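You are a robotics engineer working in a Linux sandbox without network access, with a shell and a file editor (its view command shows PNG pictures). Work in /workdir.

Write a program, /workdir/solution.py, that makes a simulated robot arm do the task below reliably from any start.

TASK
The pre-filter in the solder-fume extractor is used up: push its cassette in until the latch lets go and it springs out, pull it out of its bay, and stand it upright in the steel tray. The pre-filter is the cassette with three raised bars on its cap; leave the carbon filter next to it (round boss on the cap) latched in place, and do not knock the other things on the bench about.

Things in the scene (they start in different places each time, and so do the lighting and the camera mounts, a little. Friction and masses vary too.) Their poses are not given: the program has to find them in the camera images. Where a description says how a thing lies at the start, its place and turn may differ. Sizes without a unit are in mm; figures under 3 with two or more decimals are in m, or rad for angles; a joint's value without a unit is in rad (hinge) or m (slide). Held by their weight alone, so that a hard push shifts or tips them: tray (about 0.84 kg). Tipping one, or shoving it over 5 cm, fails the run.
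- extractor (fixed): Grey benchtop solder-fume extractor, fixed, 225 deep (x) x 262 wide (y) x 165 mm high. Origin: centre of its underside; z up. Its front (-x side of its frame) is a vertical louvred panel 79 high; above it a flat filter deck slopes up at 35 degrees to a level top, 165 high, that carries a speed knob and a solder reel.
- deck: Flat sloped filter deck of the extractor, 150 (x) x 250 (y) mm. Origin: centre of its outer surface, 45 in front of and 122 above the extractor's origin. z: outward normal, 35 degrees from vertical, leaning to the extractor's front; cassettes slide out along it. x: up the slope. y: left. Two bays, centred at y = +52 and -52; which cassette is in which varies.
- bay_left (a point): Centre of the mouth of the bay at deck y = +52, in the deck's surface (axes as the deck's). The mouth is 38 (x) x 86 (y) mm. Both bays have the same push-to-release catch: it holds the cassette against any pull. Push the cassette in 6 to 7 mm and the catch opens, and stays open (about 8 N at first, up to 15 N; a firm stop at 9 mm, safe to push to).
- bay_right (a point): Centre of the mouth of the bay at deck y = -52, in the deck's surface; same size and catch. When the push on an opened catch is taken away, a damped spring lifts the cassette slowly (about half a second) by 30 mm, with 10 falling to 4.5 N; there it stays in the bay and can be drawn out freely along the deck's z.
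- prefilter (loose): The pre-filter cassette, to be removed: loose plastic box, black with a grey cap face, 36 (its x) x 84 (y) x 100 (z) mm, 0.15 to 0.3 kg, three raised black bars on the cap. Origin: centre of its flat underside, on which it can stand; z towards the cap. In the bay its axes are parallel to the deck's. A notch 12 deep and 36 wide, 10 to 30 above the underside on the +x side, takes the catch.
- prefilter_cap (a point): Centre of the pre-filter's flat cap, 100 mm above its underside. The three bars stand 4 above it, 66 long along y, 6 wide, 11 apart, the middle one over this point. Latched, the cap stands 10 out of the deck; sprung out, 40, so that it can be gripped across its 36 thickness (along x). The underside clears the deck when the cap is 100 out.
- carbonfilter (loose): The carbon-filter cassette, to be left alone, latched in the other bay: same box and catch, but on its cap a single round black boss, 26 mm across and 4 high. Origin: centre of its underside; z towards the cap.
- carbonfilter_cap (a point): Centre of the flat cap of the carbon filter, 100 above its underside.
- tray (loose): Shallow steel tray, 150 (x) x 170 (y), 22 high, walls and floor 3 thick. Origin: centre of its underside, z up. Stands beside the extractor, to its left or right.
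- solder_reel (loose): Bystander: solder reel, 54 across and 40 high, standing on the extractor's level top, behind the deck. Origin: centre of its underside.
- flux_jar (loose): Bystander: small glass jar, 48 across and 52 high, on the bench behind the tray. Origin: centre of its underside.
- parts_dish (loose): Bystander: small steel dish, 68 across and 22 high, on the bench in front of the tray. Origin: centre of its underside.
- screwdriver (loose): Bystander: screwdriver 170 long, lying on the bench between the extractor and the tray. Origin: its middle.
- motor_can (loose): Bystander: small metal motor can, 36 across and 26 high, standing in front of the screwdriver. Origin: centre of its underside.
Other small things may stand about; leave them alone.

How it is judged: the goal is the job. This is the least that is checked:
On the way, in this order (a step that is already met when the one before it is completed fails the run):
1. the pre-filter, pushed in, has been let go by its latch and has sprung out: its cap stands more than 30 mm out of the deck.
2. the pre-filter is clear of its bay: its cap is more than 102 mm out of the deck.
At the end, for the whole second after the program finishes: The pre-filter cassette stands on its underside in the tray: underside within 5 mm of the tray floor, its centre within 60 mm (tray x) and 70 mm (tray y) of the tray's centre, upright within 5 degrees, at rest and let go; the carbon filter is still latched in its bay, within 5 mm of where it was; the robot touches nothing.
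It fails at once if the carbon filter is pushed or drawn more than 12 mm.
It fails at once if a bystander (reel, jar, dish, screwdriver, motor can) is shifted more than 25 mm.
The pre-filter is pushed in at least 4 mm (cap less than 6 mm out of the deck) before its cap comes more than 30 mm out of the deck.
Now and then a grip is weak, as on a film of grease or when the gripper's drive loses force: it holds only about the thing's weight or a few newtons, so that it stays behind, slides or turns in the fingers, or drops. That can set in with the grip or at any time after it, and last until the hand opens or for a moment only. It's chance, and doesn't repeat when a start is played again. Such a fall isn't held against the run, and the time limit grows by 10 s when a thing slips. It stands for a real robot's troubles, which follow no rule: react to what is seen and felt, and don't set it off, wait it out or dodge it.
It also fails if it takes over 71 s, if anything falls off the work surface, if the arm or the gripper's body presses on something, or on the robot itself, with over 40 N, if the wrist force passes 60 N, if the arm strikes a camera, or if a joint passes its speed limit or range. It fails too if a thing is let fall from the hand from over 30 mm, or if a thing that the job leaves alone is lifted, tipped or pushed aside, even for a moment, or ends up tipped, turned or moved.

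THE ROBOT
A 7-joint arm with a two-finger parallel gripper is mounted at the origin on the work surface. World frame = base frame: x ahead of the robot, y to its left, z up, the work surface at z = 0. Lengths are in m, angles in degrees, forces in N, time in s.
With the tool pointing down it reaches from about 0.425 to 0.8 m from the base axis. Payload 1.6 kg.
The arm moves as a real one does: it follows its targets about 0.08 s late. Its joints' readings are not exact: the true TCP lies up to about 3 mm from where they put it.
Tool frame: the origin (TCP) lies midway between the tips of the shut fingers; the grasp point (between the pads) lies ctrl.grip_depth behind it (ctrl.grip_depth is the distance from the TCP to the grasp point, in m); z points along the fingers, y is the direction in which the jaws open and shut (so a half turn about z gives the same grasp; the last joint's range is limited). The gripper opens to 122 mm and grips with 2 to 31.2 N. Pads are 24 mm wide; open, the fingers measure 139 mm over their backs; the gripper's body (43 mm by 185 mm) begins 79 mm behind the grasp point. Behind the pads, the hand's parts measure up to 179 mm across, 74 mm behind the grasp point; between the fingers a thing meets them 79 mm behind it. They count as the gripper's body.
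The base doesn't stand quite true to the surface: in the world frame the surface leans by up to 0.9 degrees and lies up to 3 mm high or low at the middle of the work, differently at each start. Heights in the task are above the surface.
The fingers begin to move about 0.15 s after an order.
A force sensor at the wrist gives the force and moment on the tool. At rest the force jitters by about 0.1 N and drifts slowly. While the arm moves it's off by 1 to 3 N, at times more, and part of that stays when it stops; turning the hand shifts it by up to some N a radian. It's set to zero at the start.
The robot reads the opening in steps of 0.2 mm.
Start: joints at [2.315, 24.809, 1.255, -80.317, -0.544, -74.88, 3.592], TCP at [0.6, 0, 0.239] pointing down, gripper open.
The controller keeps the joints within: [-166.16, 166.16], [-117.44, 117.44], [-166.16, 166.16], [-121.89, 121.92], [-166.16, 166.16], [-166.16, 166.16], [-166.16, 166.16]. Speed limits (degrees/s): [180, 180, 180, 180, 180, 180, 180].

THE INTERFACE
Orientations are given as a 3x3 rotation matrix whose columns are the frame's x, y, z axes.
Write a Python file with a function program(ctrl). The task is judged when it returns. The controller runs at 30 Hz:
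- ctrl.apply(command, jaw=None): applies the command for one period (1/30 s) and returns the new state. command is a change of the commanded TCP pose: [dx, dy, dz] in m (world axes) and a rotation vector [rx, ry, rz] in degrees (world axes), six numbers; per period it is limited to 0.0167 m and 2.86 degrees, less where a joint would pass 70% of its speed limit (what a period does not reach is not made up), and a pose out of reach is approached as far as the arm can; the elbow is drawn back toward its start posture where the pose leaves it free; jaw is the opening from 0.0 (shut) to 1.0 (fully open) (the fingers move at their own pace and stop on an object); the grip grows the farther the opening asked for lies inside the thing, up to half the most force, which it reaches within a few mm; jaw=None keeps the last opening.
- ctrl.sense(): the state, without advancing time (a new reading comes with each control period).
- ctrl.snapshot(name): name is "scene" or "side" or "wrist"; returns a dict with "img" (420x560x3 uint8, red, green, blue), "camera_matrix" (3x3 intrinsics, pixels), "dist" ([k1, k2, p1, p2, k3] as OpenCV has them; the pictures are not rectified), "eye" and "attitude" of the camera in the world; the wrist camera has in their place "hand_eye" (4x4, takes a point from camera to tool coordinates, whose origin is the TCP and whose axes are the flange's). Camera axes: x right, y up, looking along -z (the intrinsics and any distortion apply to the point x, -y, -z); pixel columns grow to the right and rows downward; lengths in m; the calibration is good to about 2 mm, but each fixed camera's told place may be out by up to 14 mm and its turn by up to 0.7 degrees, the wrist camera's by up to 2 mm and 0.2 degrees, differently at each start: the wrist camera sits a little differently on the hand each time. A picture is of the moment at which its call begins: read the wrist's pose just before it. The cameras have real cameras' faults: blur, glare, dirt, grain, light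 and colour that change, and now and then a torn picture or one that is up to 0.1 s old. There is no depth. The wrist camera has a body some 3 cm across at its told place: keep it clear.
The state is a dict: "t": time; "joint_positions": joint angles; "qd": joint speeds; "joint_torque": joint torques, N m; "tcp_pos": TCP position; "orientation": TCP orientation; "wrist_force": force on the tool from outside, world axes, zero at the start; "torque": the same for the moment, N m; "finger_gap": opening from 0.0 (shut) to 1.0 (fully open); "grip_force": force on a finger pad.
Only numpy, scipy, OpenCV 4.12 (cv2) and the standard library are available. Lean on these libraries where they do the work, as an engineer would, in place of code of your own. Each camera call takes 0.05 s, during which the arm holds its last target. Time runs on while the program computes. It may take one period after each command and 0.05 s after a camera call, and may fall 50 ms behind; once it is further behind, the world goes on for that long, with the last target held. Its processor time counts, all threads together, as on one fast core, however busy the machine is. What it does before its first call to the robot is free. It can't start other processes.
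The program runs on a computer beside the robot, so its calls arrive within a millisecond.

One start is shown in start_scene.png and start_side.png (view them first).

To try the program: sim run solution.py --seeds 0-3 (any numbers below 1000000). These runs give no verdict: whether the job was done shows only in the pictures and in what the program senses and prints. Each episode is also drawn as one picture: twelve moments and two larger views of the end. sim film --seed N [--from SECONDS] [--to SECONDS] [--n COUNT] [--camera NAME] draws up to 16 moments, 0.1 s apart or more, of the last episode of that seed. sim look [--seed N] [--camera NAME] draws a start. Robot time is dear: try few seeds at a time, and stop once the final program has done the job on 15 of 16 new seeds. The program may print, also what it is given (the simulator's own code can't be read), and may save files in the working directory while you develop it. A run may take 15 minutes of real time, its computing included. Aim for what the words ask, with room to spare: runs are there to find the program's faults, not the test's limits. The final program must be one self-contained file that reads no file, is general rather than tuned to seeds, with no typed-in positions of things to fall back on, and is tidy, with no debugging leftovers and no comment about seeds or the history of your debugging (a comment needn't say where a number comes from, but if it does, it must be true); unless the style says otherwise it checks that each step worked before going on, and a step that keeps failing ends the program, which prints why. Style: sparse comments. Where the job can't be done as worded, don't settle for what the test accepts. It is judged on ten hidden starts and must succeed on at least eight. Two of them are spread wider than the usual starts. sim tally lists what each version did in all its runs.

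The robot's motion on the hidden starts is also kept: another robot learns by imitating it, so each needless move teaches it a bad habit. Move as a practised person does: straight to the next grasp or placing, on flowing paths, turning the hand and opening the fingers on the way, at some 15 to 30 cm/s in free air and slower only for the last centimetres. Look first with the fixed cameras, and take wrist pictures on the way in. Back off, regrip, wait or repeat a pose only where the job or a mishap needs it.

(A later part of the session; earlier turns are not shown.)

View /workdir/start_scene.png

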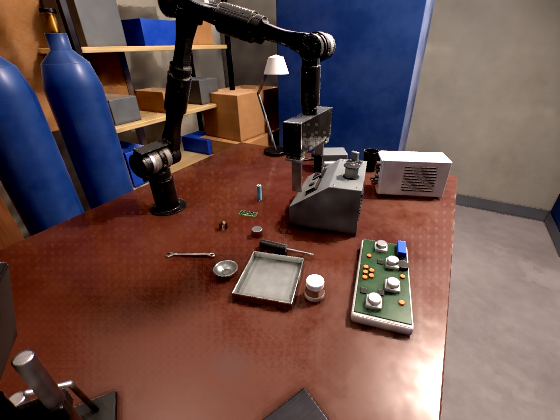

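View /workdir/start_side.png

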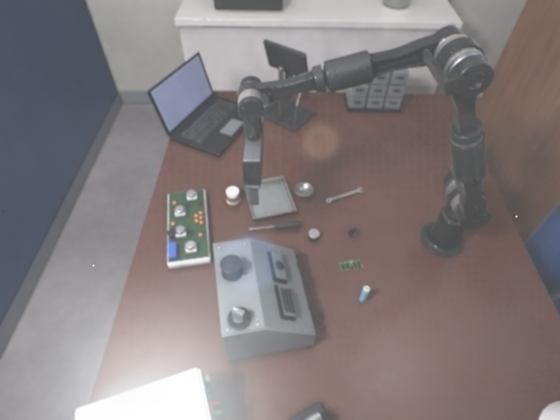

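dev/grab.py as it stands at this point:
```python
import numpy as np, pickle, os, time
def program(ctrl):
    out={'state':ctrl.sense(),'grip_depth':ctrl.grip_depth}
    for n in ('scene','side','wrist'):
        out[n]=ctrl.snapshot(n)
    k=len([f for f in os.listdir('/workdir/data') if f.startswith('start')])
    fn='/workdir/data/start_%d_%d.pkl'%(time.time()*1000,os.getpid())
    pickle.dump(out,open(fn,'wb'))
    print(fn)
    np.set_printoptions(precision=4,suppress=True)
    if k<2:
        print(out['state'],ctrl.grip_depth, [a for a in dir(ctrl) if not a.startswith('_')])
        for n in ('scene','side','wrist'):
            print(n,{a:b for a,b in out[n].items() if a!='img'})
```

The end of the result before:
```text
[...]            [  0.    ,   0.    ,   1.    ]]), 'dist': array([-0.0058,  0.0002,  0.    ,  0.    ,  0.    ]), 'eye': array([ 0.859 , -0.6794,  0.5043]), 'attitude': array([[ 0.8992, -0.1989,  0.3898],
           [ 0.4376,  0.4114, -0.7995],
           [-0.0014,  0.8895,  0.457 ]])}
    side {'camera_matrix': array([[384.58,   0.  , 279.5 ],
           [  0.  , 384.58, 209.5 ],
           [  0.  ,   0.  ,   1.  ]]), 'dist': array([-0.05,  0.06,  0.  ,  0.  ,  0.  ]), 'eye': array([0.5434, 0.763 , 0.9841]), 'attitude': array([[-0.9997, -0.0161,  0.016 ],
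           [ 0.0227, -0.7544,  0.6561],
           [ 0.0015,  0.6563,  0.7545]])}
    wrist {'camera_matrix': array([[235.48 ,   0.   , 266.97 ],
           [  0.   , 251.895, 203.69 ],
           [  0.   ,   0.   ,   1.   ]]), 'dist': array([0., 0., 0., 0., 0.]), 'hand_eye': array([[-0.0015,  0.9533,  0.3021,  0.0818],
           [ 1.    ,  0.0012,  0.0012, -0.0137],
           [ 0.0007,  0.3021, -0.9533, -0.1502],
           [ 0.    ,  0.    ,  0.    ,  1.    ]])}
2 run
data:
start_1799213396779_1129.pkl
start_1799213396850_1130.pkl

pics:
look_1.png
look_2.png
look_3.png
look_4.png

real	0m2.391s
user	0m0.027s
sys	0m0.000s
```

```bash
cd /workdir; rm data/*; cat > dev/getstarts.sh <<'E'
sim run dev/grab.py --seeds $1 | awk '/^seed/{s=$2; sub(":","",s)} /start_.*pkl/{print "mv " $1 " /workdir/data/s" s ".pkl"}' | sh
E
sed -i 's/if k<2:/if False:/' dev/grab.py; bash dev/getstarts.sh 0-23; ls data run
cat > dev/mont.py <<'E'
import pickle,sys,cv2,numpy as np
a,b=int(sys.argv[1]),int(sys.argv[2])
rows=[]
for s in range(a,b):
    d=pickle.load(open(f'/workdir/data/s{s}.pkl','rb'))
    r=np.hstack([d[n]['img'][...,::-1] for n in ('scene','side','wrist')]).copy()
    cv2.putText(r,str(s),(5,25),0,0.9,(0,255,255),2)
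    rows.append(r)
cv2.imwrite(f'/workdir/pics/m{a}.png',np.vstack(rows))
E
for a in 0 4 8 12 16 20; do python3 dev/mont.py $a $((a+4)); done
```

```text
data:
s0.pkl
s1.pkl
s10.pkl
s11.pkl
s12.pkl
s13.pkl
s14.pkl
s15.pkl
s16.pkl
s17.pkl
s18.pkl
s19.pkl
s2.pkl
s20.pkl
s21.pkl
s22.pkl
s23.pkl
s3.pkl
s4.pkl
s5.pkl
s6.pkl
s7.pkl
s8.pkl
s9.pkl
ls: cannot access 'run': No such file or directory
```

View /workdir/pics/m0.png

View /workdir/pics/m4.png

View /workdir/pics/m8.png

View /workdir/pics/m12.png

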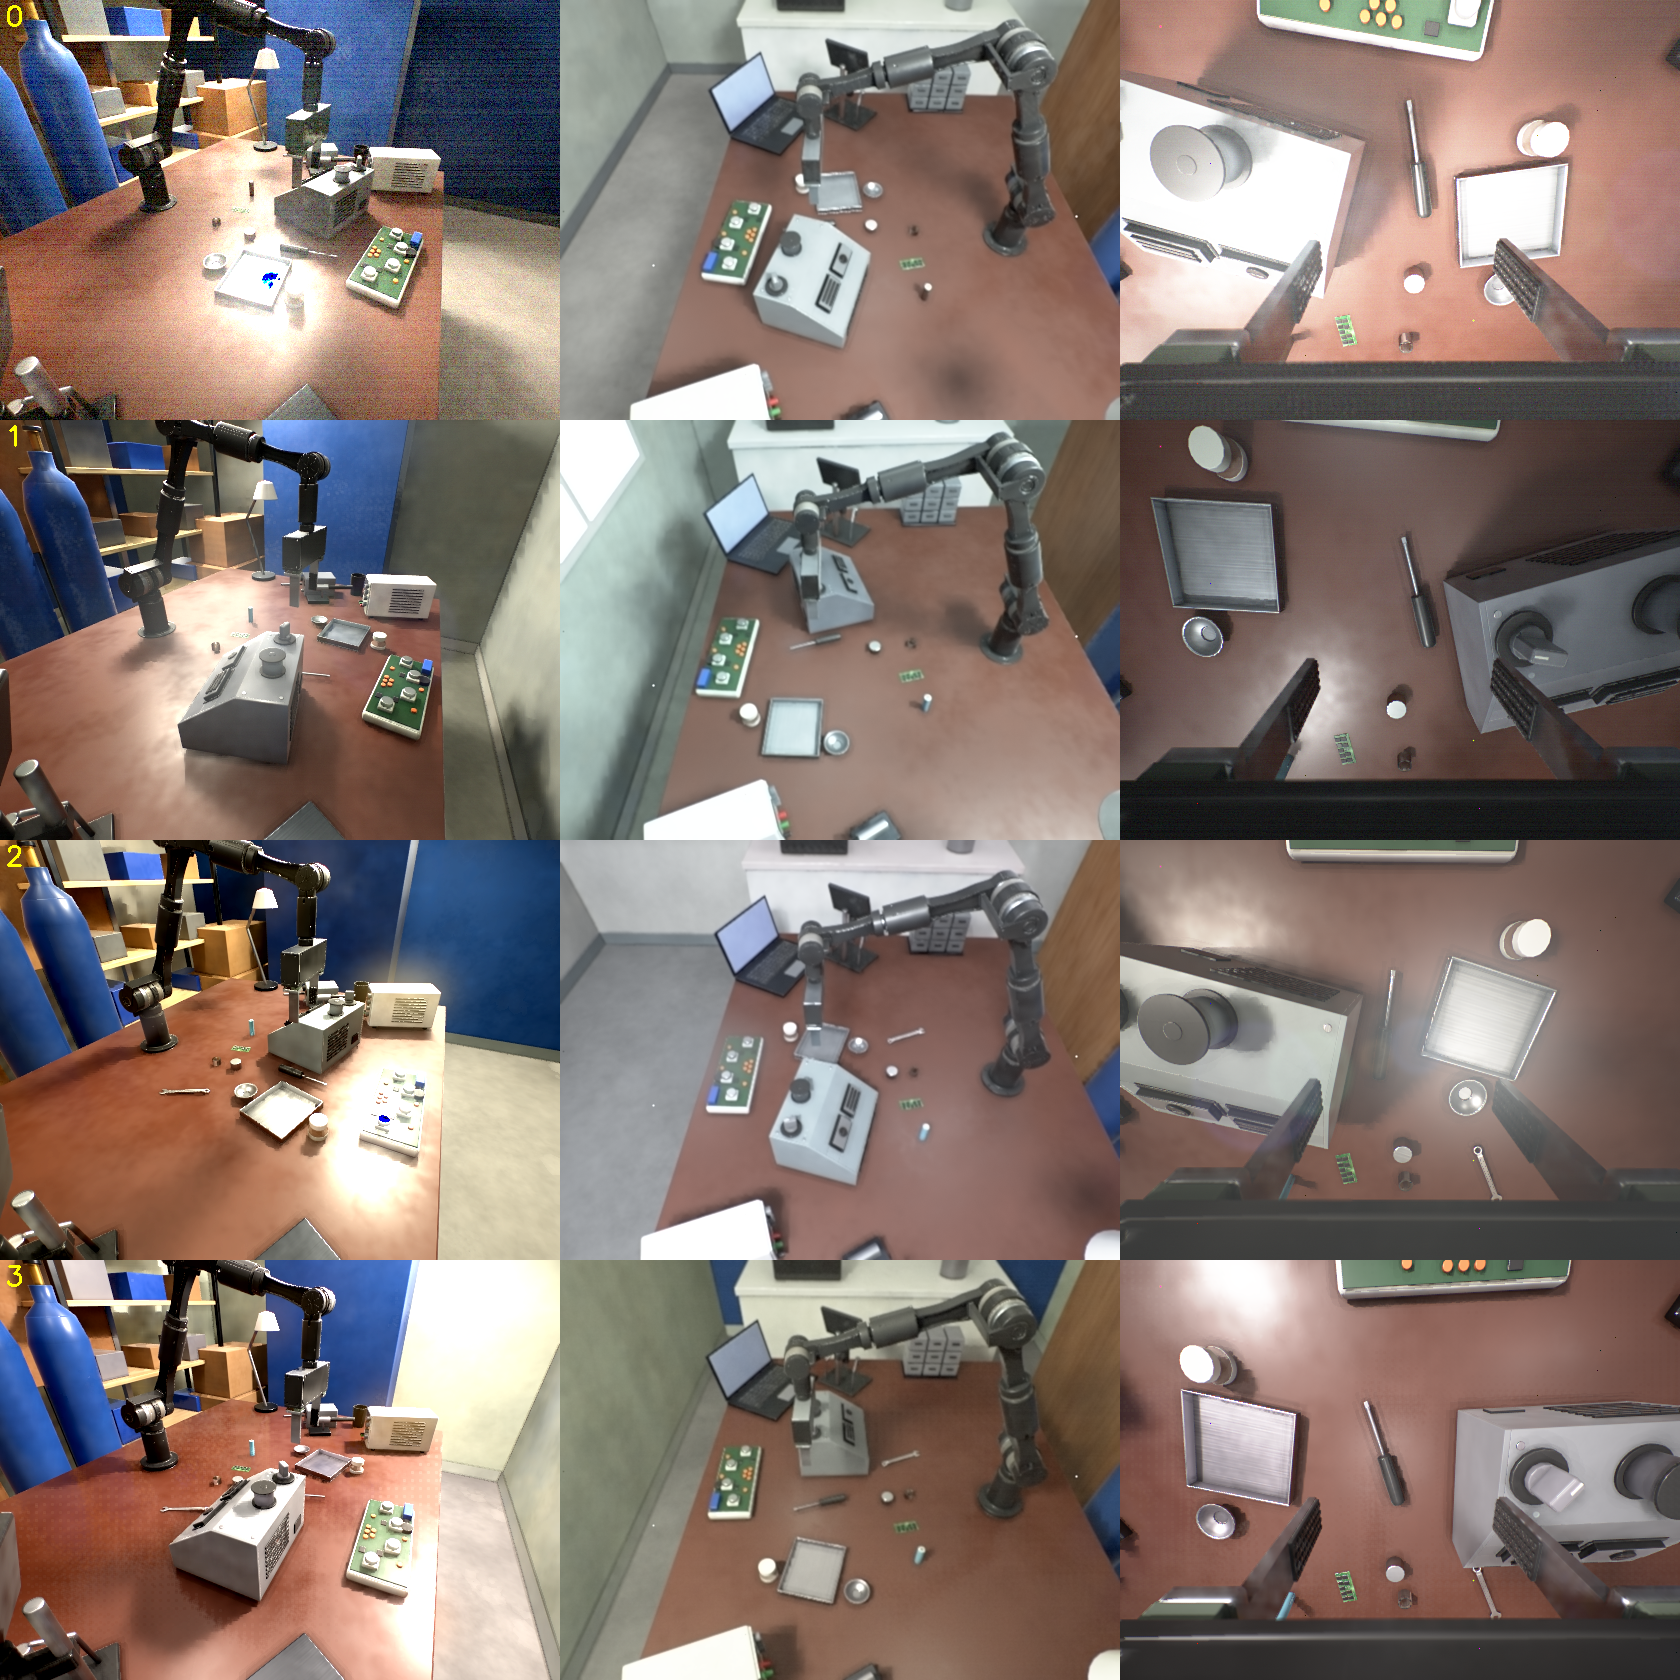

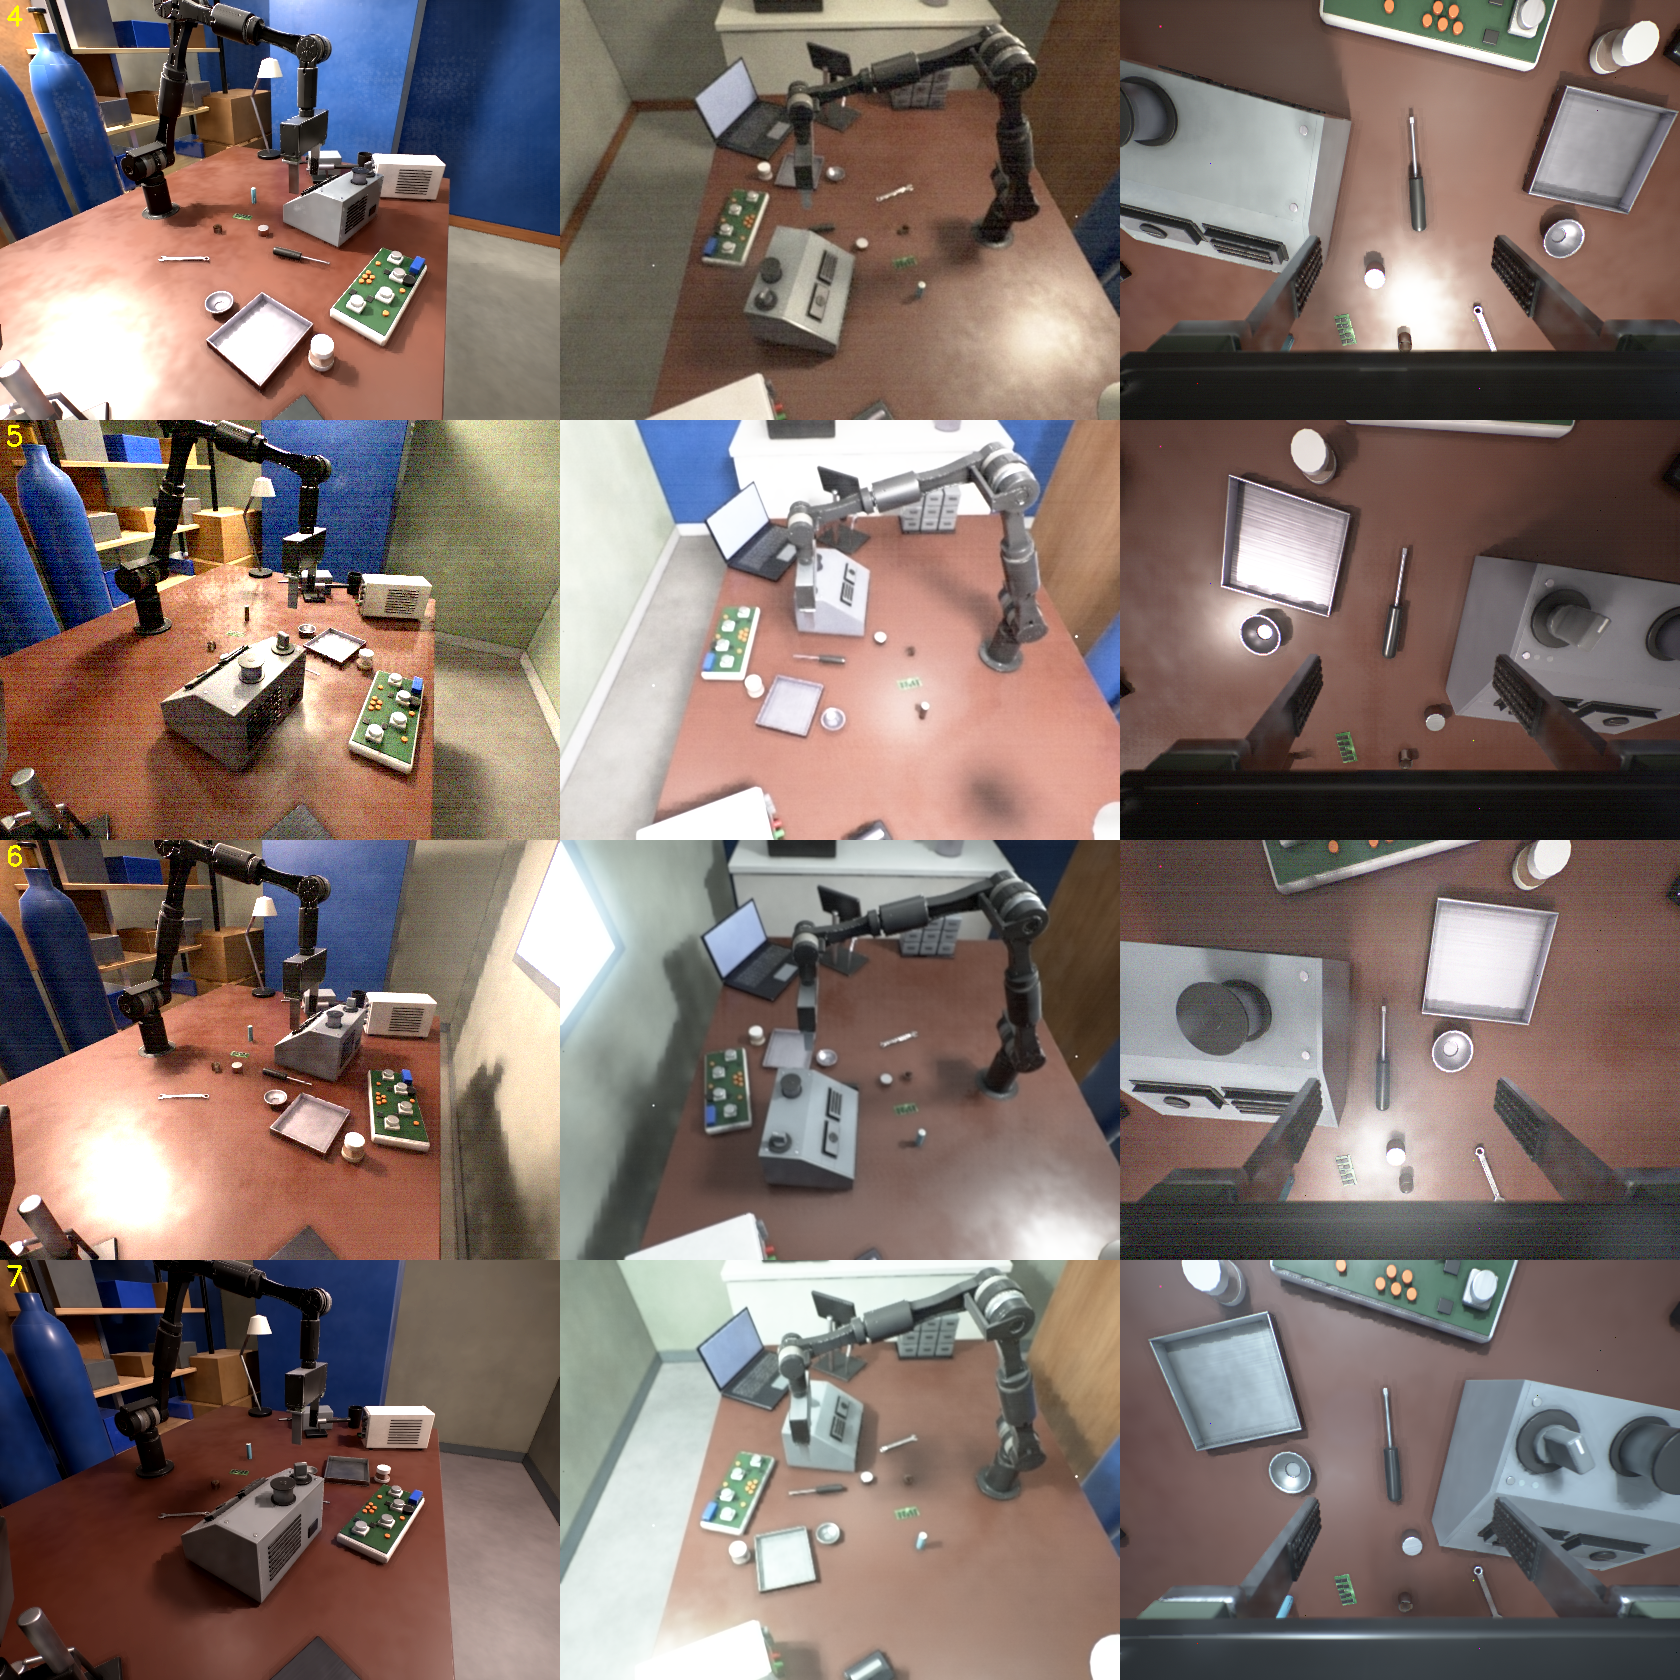

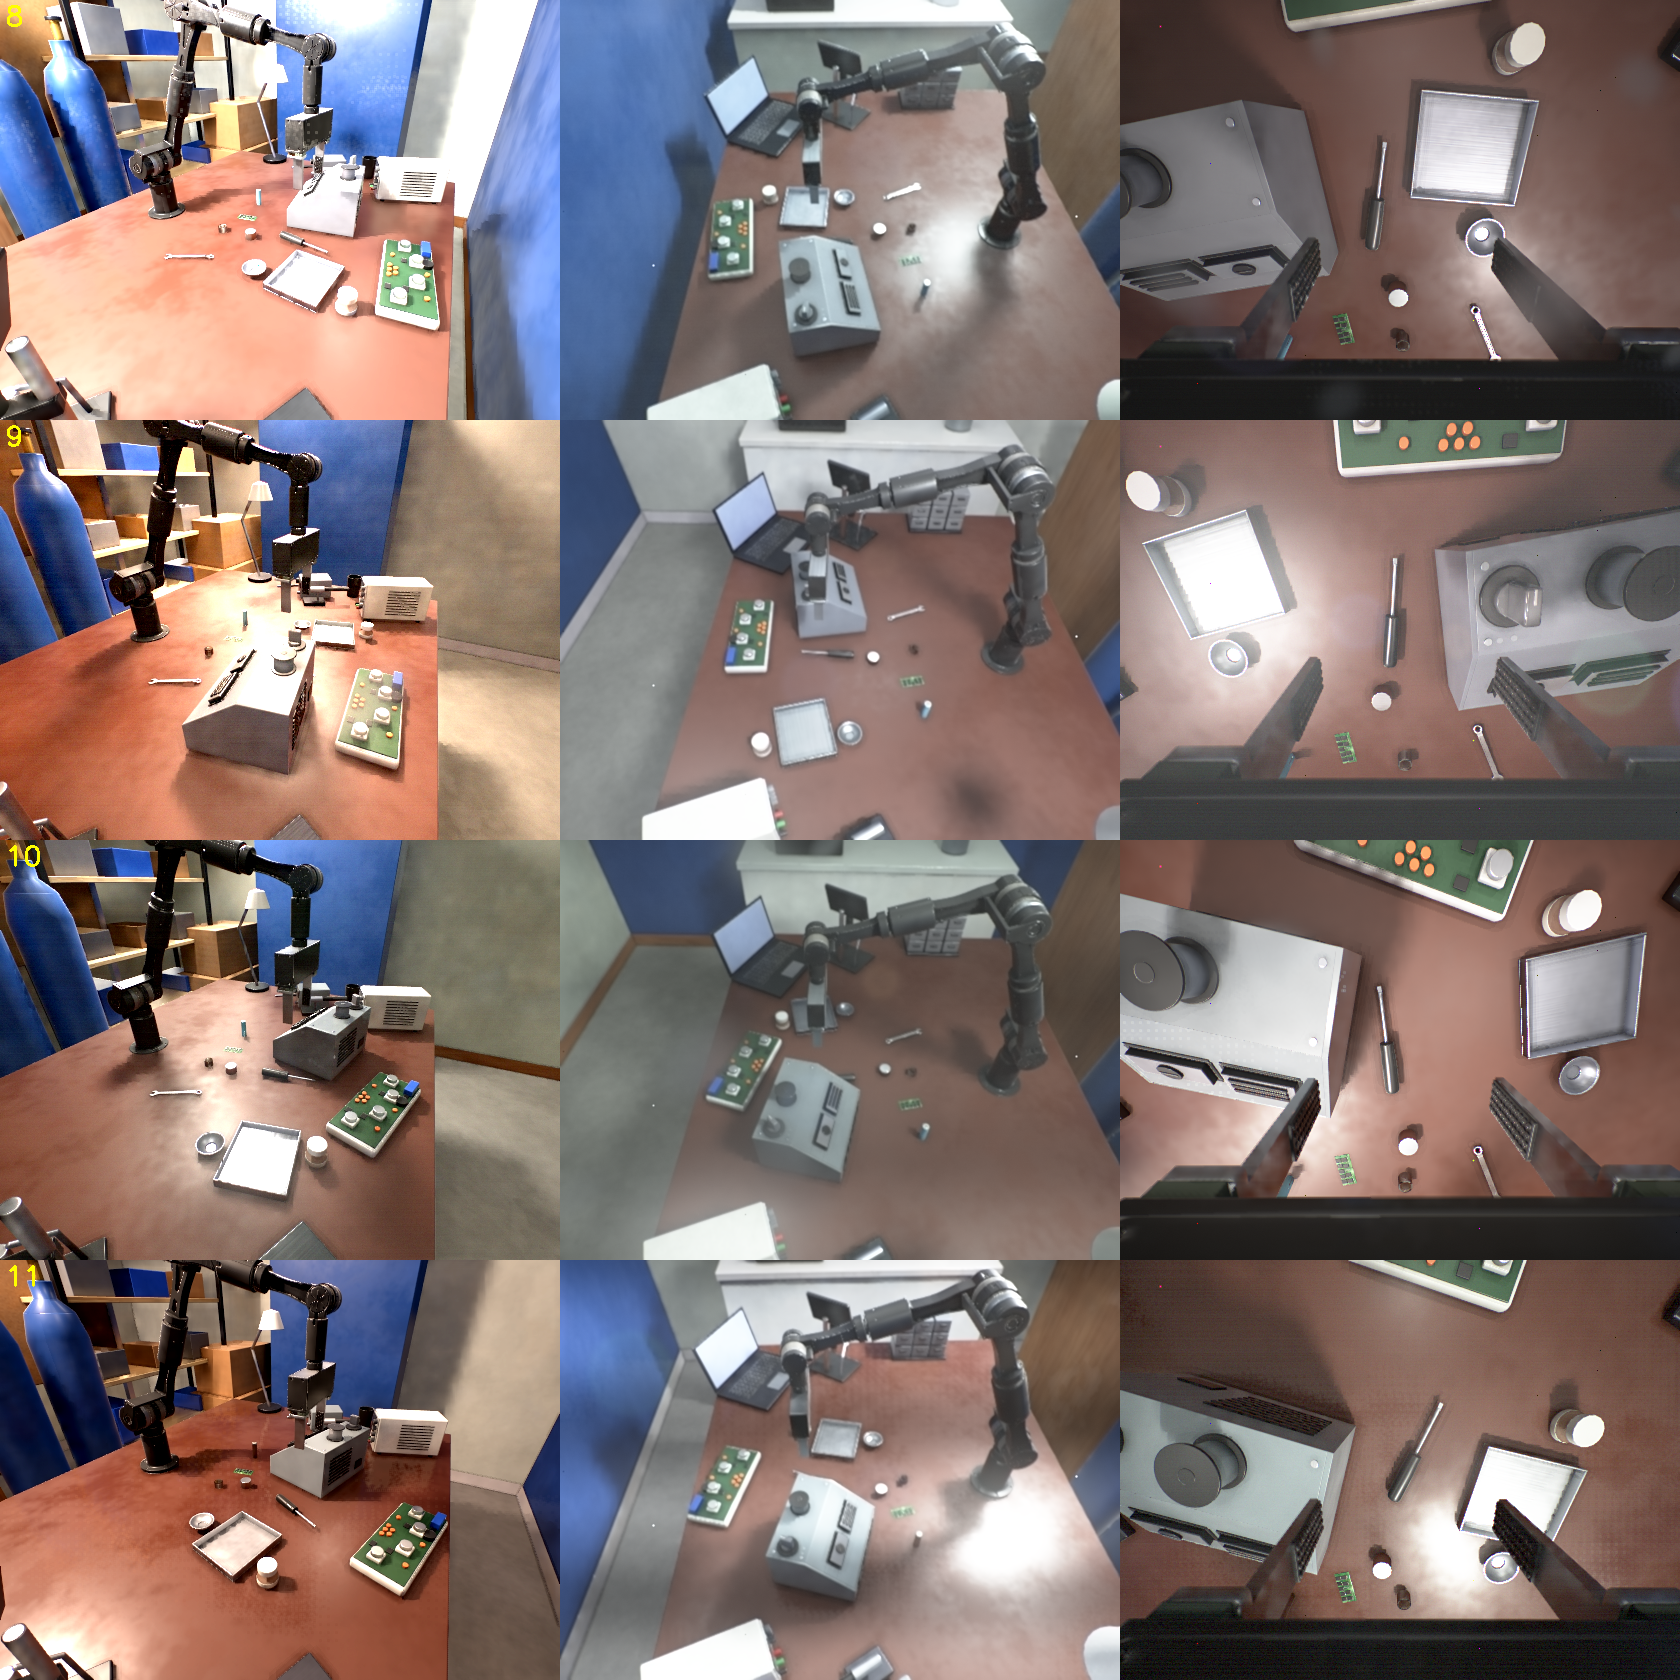

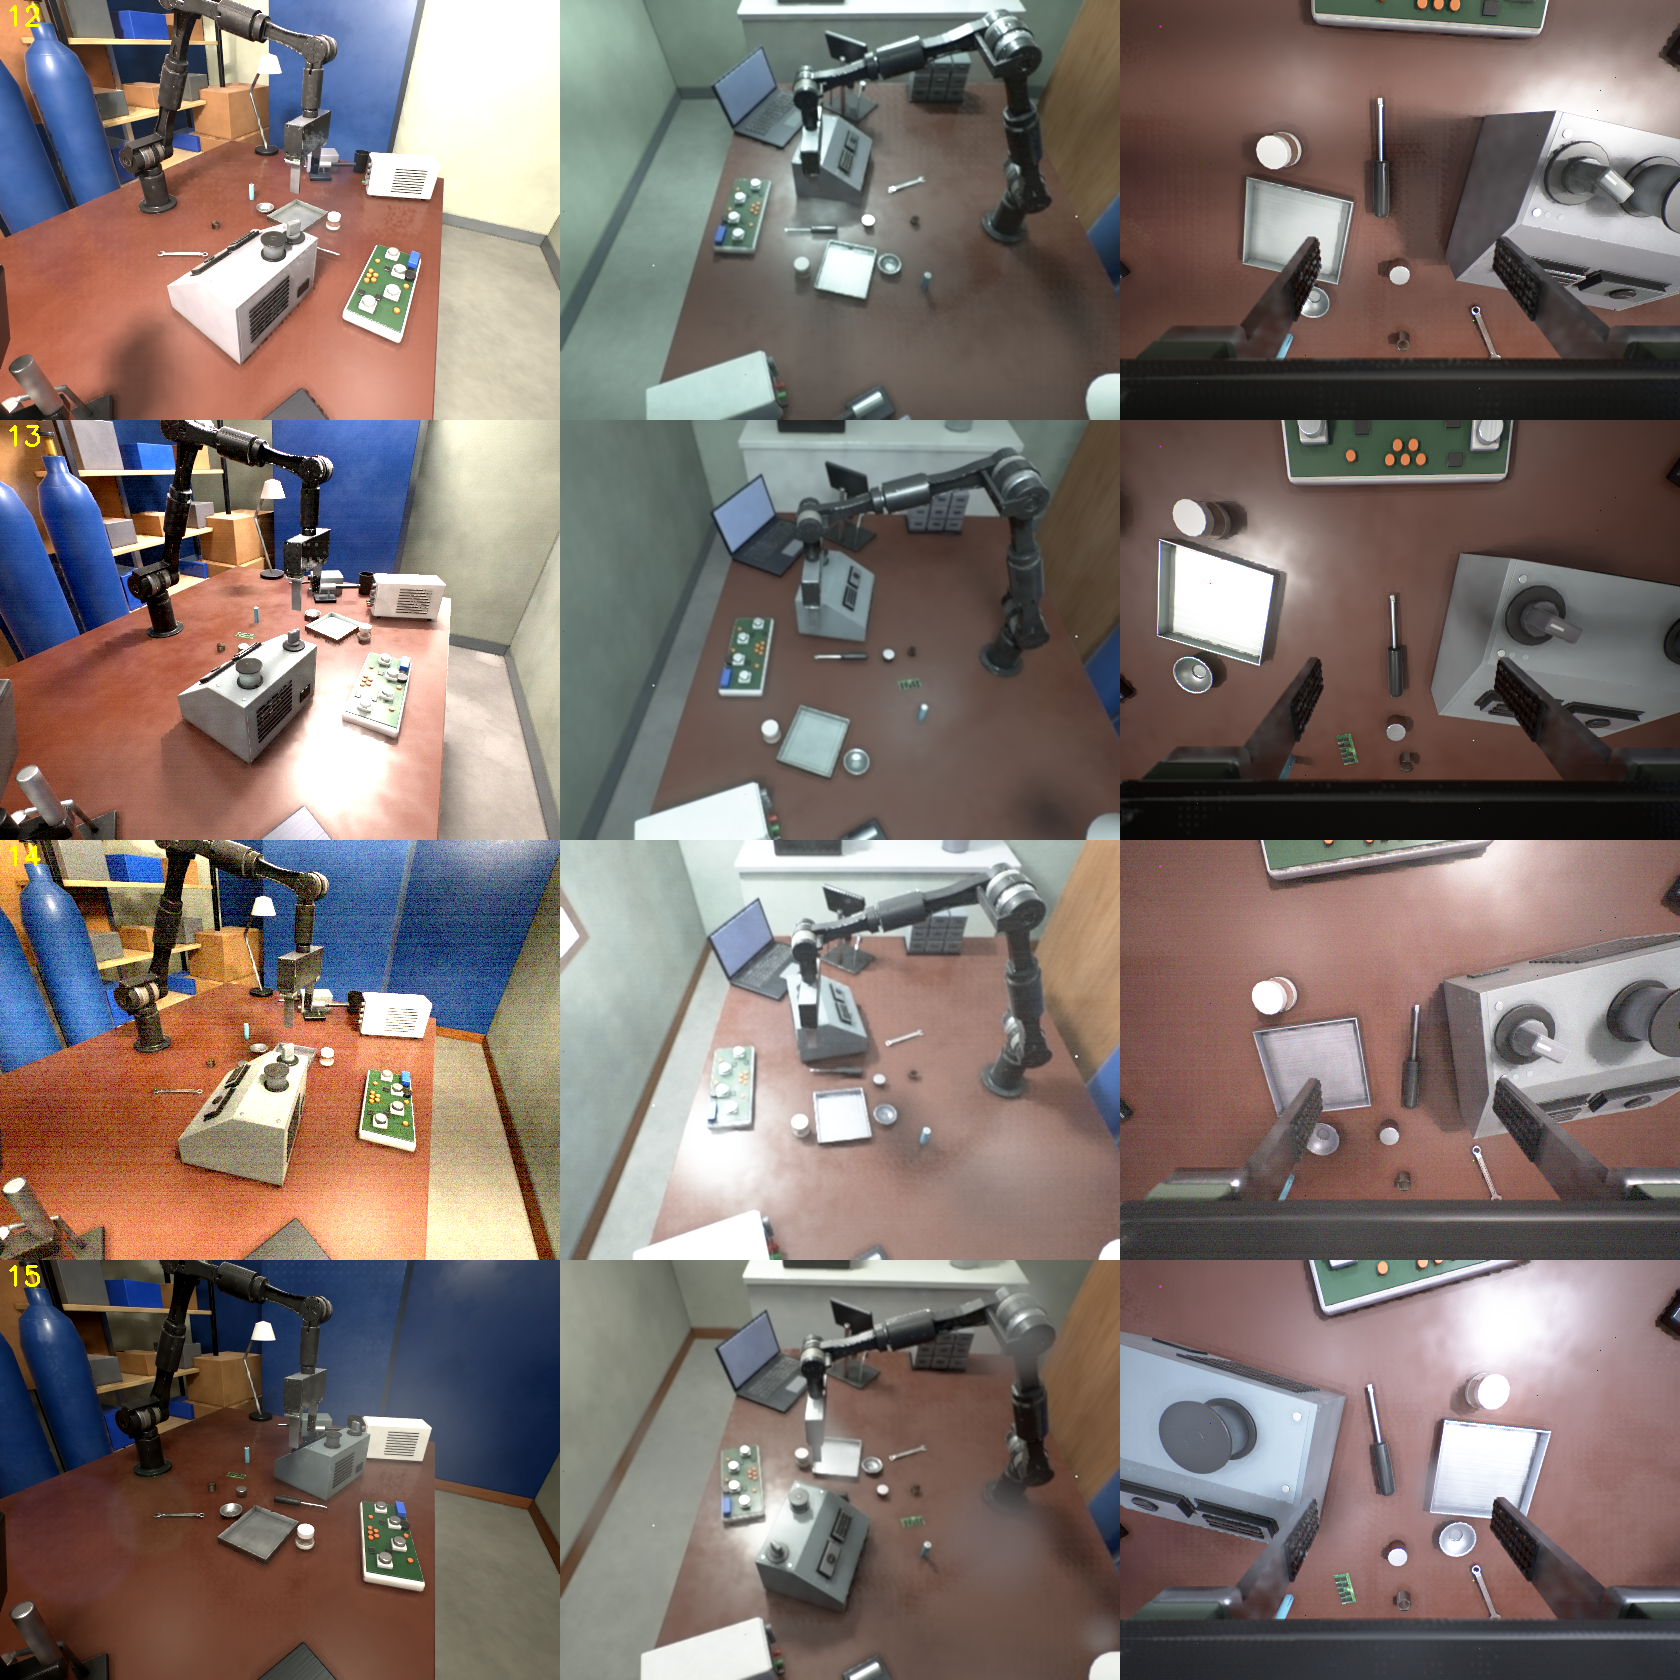

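```bash
cd /workdir; cat > dev/vis.py <<'E'
import cv2, numpy as np
from scipy import ndimage
from scipy.spatial.transform import Rotation as Rot
cv2.setNumThreads(1)
SLOPE=np.radians(35)
DECK_R=Rot.from_euler('y',-SLOPE).as_matrix()
DECK_P=np.array([-0.045,0,0.122])
def rot_z(a): return Rot.from_euler('z',a).as_matrix()

class View:
    def __init__(self, shot, state):
        K=np.array(shot['camera_matrix'],float); img=shot['img']
        self.fixed='eye' in shot
        if self.fixed:
            eye,att=np.array(shot['eye']),np.array(shot['attitude'])
        else:
            he=np.array(shot['hand_eye']); R=state['orientation']
            eye,att=state['tcp_pos']+R@he[:3,3],R@he[:3,:3]
        if np.any(shot['dist']): img=cv2.undistort(img,K,np.array(shot['dist']))
        self.img,self.eye,self.K=img,eye,K
        self.M=K@np.diag([1.,-1,-1])@att.T
        f=np.log(cv2.GaussianBlur(img.astype(np.float32),(0,0),1.0)+25)
        lum=f.mean(2,keepdims=True)
        f=lum+2.0*(f-lum)
        gx,gy=cv2.Sobel(f,-1,1,0,scale=1/8),cv2.Sobel(f,-1,0,1,scale=1/8)
        xx,yy,xy=(gx*gx).mean(2),(gy*gy).mean(2),(gx*gy).mean(2)
        self.J=np.dstack([xx,yy,xy])
        e=xx+yy
        floor=4*np.median(e[::4,::4])+0.015**2
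        self.field=np.dstack([yy-xx,-2*xy])/(e+floor)[...,None]
    def project(self,P):
        h=(P-self.eye)@self.M.T
        return h[...,:2]/h[...,2:]

def edges(verts,faces,step,skip=()):
    verts=np.array(verts,float); c=verts.mean(0); table={}
    for f in faces:
        n=np.cross(verts[f[1]]-verts[f[0]],verts[f[2]]-verts[f[1]]); n/=np.linalg.norm(n)
        if n@(verts[f[0]]-c)<0:n=-n
        for a,b in zip(f,f[1:]+f[:1]): table.setdefault((min(a,b),max(a,b)),[]).append(n)
    out=[]
    for (a,b),ns in table.items():
        out.append(segment(verts[a],verts[b],ns[0],ns[-1],step))
    return np.vstack(out)
def segment(a,b,n1,n2,step):
    a,b=np.array(a,float),np.array(b,float)
    L=np.linalg.norm(b-a); k=max(1,round(L/step))
    t=(np.arange(k)+.5)/k
    return np.array([[a+(b-a)*s,(b-a)/L,n1,n2] for s in t])
def prism(profile,y0,y1,step):
    k=len(profile)
    v=[(x,y,z) for y in (y0,y1) for x,z in profile]
    faces=[list(range(k)),list(range(k,2*k))]+[[i,(i+1)%k,(i+1)%k+k,i+k] for i in range(k)]
    return edges(v,faces,step)
def rect(hx,hy,z,step,cx=0,cy=0):
    c=[(cx-hx,cy-hy,z),(cx+hx,cy-hy,z),(cx+hx,cy+hy,z),(cx-hx,cy+hy,z)]
    return np.vstack([segment(c[i],c[(i+1)%4],(0,0,1),(0,0,1),step) for i in range(4)])
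def moved(m,R,p):
    m=m@R.T; m[:,0]+=p; return m
def extractor(step):
    body=prism([(-.1064,0),(-.1064,.079),(.0164,.165),(.1064,.165),(.1064,0)],-.131,.131,step)
    caps=[moved(rect(.018,.042,.010,step*.7,cy=y),DECK_R,DECK_P) for y in (.052,-.052)]
    return np.vstack([body]+caps)
def tray(step):
    return rect(.074,.084,.022,step)

def sweep(view,model,xs,ys,yaws,blur):
    field=cv2.GaussianBlur(view.field,(0,0),blur)
    T=np.stack(np.meshgrid(xs,ys,[0.],indexing='ij'),-1).reshape(-1,3)-view.eye
    hT=(T@view.M.T).astype(np.float32); T=T.astype(np.float32)
    out=[]
    for a in yaws:
        m=(model@rot_z(a).T).astype(np.float32)
        hp,hd=m[:,0]@view.M.T.astype(np.float32),m[:,1]@view.M.T.astype(np.float32)
        w=1/(hT[:,2:]+hp[:,2])
        u,v=(hT[:,:1]+hp[:,0])*w,(hT[:,1:2]+hp[:,1])*w
        du,dv=hd[:,0]-u*hd[:,2],hd[:,1]-v*hd[:,2]
        f=cv2.remap(field,u,v,cv2.INTER_NEAREST)
        seen=(T@m[:,2].T<-(m[:,0]*m[:,2]).sum(1))|(T@m[:,3].T<-(m[:,0]*m[:,3]).sum(1))
        uu,vv=du*du,dv*dv
        out.append(((f[...,0]*(uu-vv)+f[...,1]*2*du*dv)/(uu+vv)*seen).sum(1)/len(m))
    return np.array(out).reshape(len(yaws),len(xs),len(ys))
def draw(view,m,img,col=(0,255,0)):
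    seen=(((view.eye-m[:,0])*m[:,2]).sum(1)>0)|(((view.eye-m[:,0])*m[:,3]).sum(1)>0)
    sc=img.shape[1]/560
    for p in view.project(m[seen,0]):
        cv2.circle(img,tuple(int(x) for x in (p+.5)*sc),1,col,-1)
E
cat > dev/t1.py <<'E'
import sys,pickle,time; sys.path.insert(0,'dev')
from vis import *
rows=[]
for s in range(24):
    d=pickle.load(open(f'data/s{s}.pkl','rb'))
    t=time.process_time()
    V=[View(d[n],d['state']) for n in ('scene','side','wrist')]
    t1=time.process_time()
    xs,ys=np.arange(.42,.85,.012),np.arange(-.45,.45,.012)
    ims=[v.img[...,::-1].copy() for v in V]
    txt=''
    for mod,yaws in ((extractor,np.radians(np.arange(-45,46,5))),(tray,np.radians(np.arange(-45,45,6)))):
        tot=0
        for v in V:
            sc=sweep(v,mod(.04),xs,ys,yaws,2.0 if v.fixed else 3.5)
            tot=tot+(ndimage.maximum_filter(sc,(1,3,3)) if v.fixed else sc)
        k=np.unravel_index(tot.argmax(),tot.shape)
        p=np.array([xs[k[1]],ys[k[2]],0]); a=yaws[k[0]]
        far=np.hypot(xs[:,None]-p[0],ys-p[1])>.04
        txt+=' | %.3f %.3f %5.0f  sc %.2f 2nd %.2f'%(p[0],p[1],np.degrees(a),tot.max(),(tot*far).max())
        for v,im in zip(V,ims): draw(v,moved(mod(.008),rot_z(a),p),im)
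    print(s,txt,'%.2f %.2f'%(t1-t,time.process_time()-t1))
    rows.append(np.hstack(ims))
for i in range(0,24,4): cv2.imwrite(f'pics/o{i}.png',np.vstack(rows[i:i+4]))
E
OMP_NUM_THREADS=1 OPENBLAS_NUM_THREADS=1 python3 dev/t1.py
```

```text
0  | 0.588 0.222   -15  sc 0.84 2nd 0.56 | 0.552 -0.174     9  sc 1.15 2nd 0.96 0.06 0.16
1  | 0.564 -0.222    15  sc 0.93 2nd 0.64 | 0.660 0.270    -3  sc 2.00 2nd 0.96 0.06 0.16
2  | 0.564 0.210   -15  sc 1.08 2nd 0.85 | 0.600 -0.126   -15  sc 1.71 2nd 0.82 0.06 0.17
3  | 0.540 -0.222     5  sc 0.85 2nd 0.63 | 0.588 0.246    -9  sc 1.98 2nd 1.01 0.05 0.16
4  | 0.612 0.222   -15  sc 1.08 2nd 0.80 | 0.636 -0.294    -9  sc 1.75 2nd 1.05 0.06 0.17
5  | 0.540 -0.234    -5  sc 0.72 2nd 0.53 | 0.672 0.174   -15  sc 1.87 2nd 0.79 0.05 0.16
6  | 0.588 0.222    -5  sc 0.91 2nd 0.64 | 0.672 -0.126    -9  sc 1.50 2nd 0.82 0.06 0.16
7  | 0.552 -0.210   -10  sc 1.05 2nd 0.70 | 0.672 0.246     9  sc 2.21 2nd 1.31 0.05 0.16
8  | 0.576 0.246    10  sc 0.82 2nd 0.56 | 0.648 -0.114    -3  sc 1.97 2nd 0.97 0.05 0.15
9  | 0.588 -0.198    10  sc 0.94 2nd 0.74 | 0.624 0.282    15  sc 1.49 2nd 1.12 0.06 0.16
10  | 0.612 0.210   -10  sc 1.04 2nd 0.81 | 0.636 -0.270    15  sc 1.86 2nd 1.10 0.06 0.16
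11  | 0.552 0.222   -15  sc 1.04 2nd 0.66 | 0.504 -0.210   -15  sc 1.75 2nd 1.03 0.06 0.15
12  | 0.552 -0.234   -10  sc 1.02 2nd 0.74 | 0.516 0.174   -15  sc 1.70 2nd 0.87 0.06 0.16
13  | 0.540 -0.210   -10  sc 0.97 2nd 0.65 | 0.588 0.294   -15  sc 1.95 2nd 1.02 0.05 0.16
14  | 0.576 -0.222    15  sc 0.79 2nd 0.57 | 0.516 0.138     9  sc 1.39 2nd 0.72 0.05 0.17
15  | 0.600 0.246   -15  sc 0.99 2nd 0.75 | 0.552 -0.138    -3  sc 1.75 2nd 1.04 0.06 0.17
16  | 0.576 -0.246    -5  sc 0.96 2nd 0.67 | 0.480 0.270    15  sc 1.78 2nd 1.14 0.06 0.17
17  | 0.612 0.210    -5  sc 0.98 2nd 0.66 | 0.552 -0.318     3  sc 1.71 2nd 1.07 0.06 0.17
18  | 0.600 -0.210   -15  sc 0.97 2nd 0.60 | 0.456 0.162     3  sc 1.69 2nd 0.97 0.06 0.16
19  | 0.552 -0.210   -15  sc 1.01 2nd 0.65 | 0.648 0.246     3  sc 2.01 2nd 1.08 0.06 0.16
20  | 0.564 -0.246     0  sc 1.11 2nd 0.72 | 0.492 0.294    15  sc 1.94 2nd 1.28 0.06 0.15
21  | 0.600 0.234   -15  sc 1.02 2nd 0.73 | 0.504 -0.090   -15  sc 1.81 2nd 1.09 0.06 0.16
22  | 0.564 -0.198     5  sc 1.03 2nd 0.71 | 0.456 0.306     9  sc 1.85 2nd 1.20 0.05 0.16
23  | 0.588 0.234   -10  sc 1.14 2nd 0.81 | 0.624 -0.282    -9  sc 1.85 2nd 0.82 0.06 0.17
```

View /workdir/pics/o0.png

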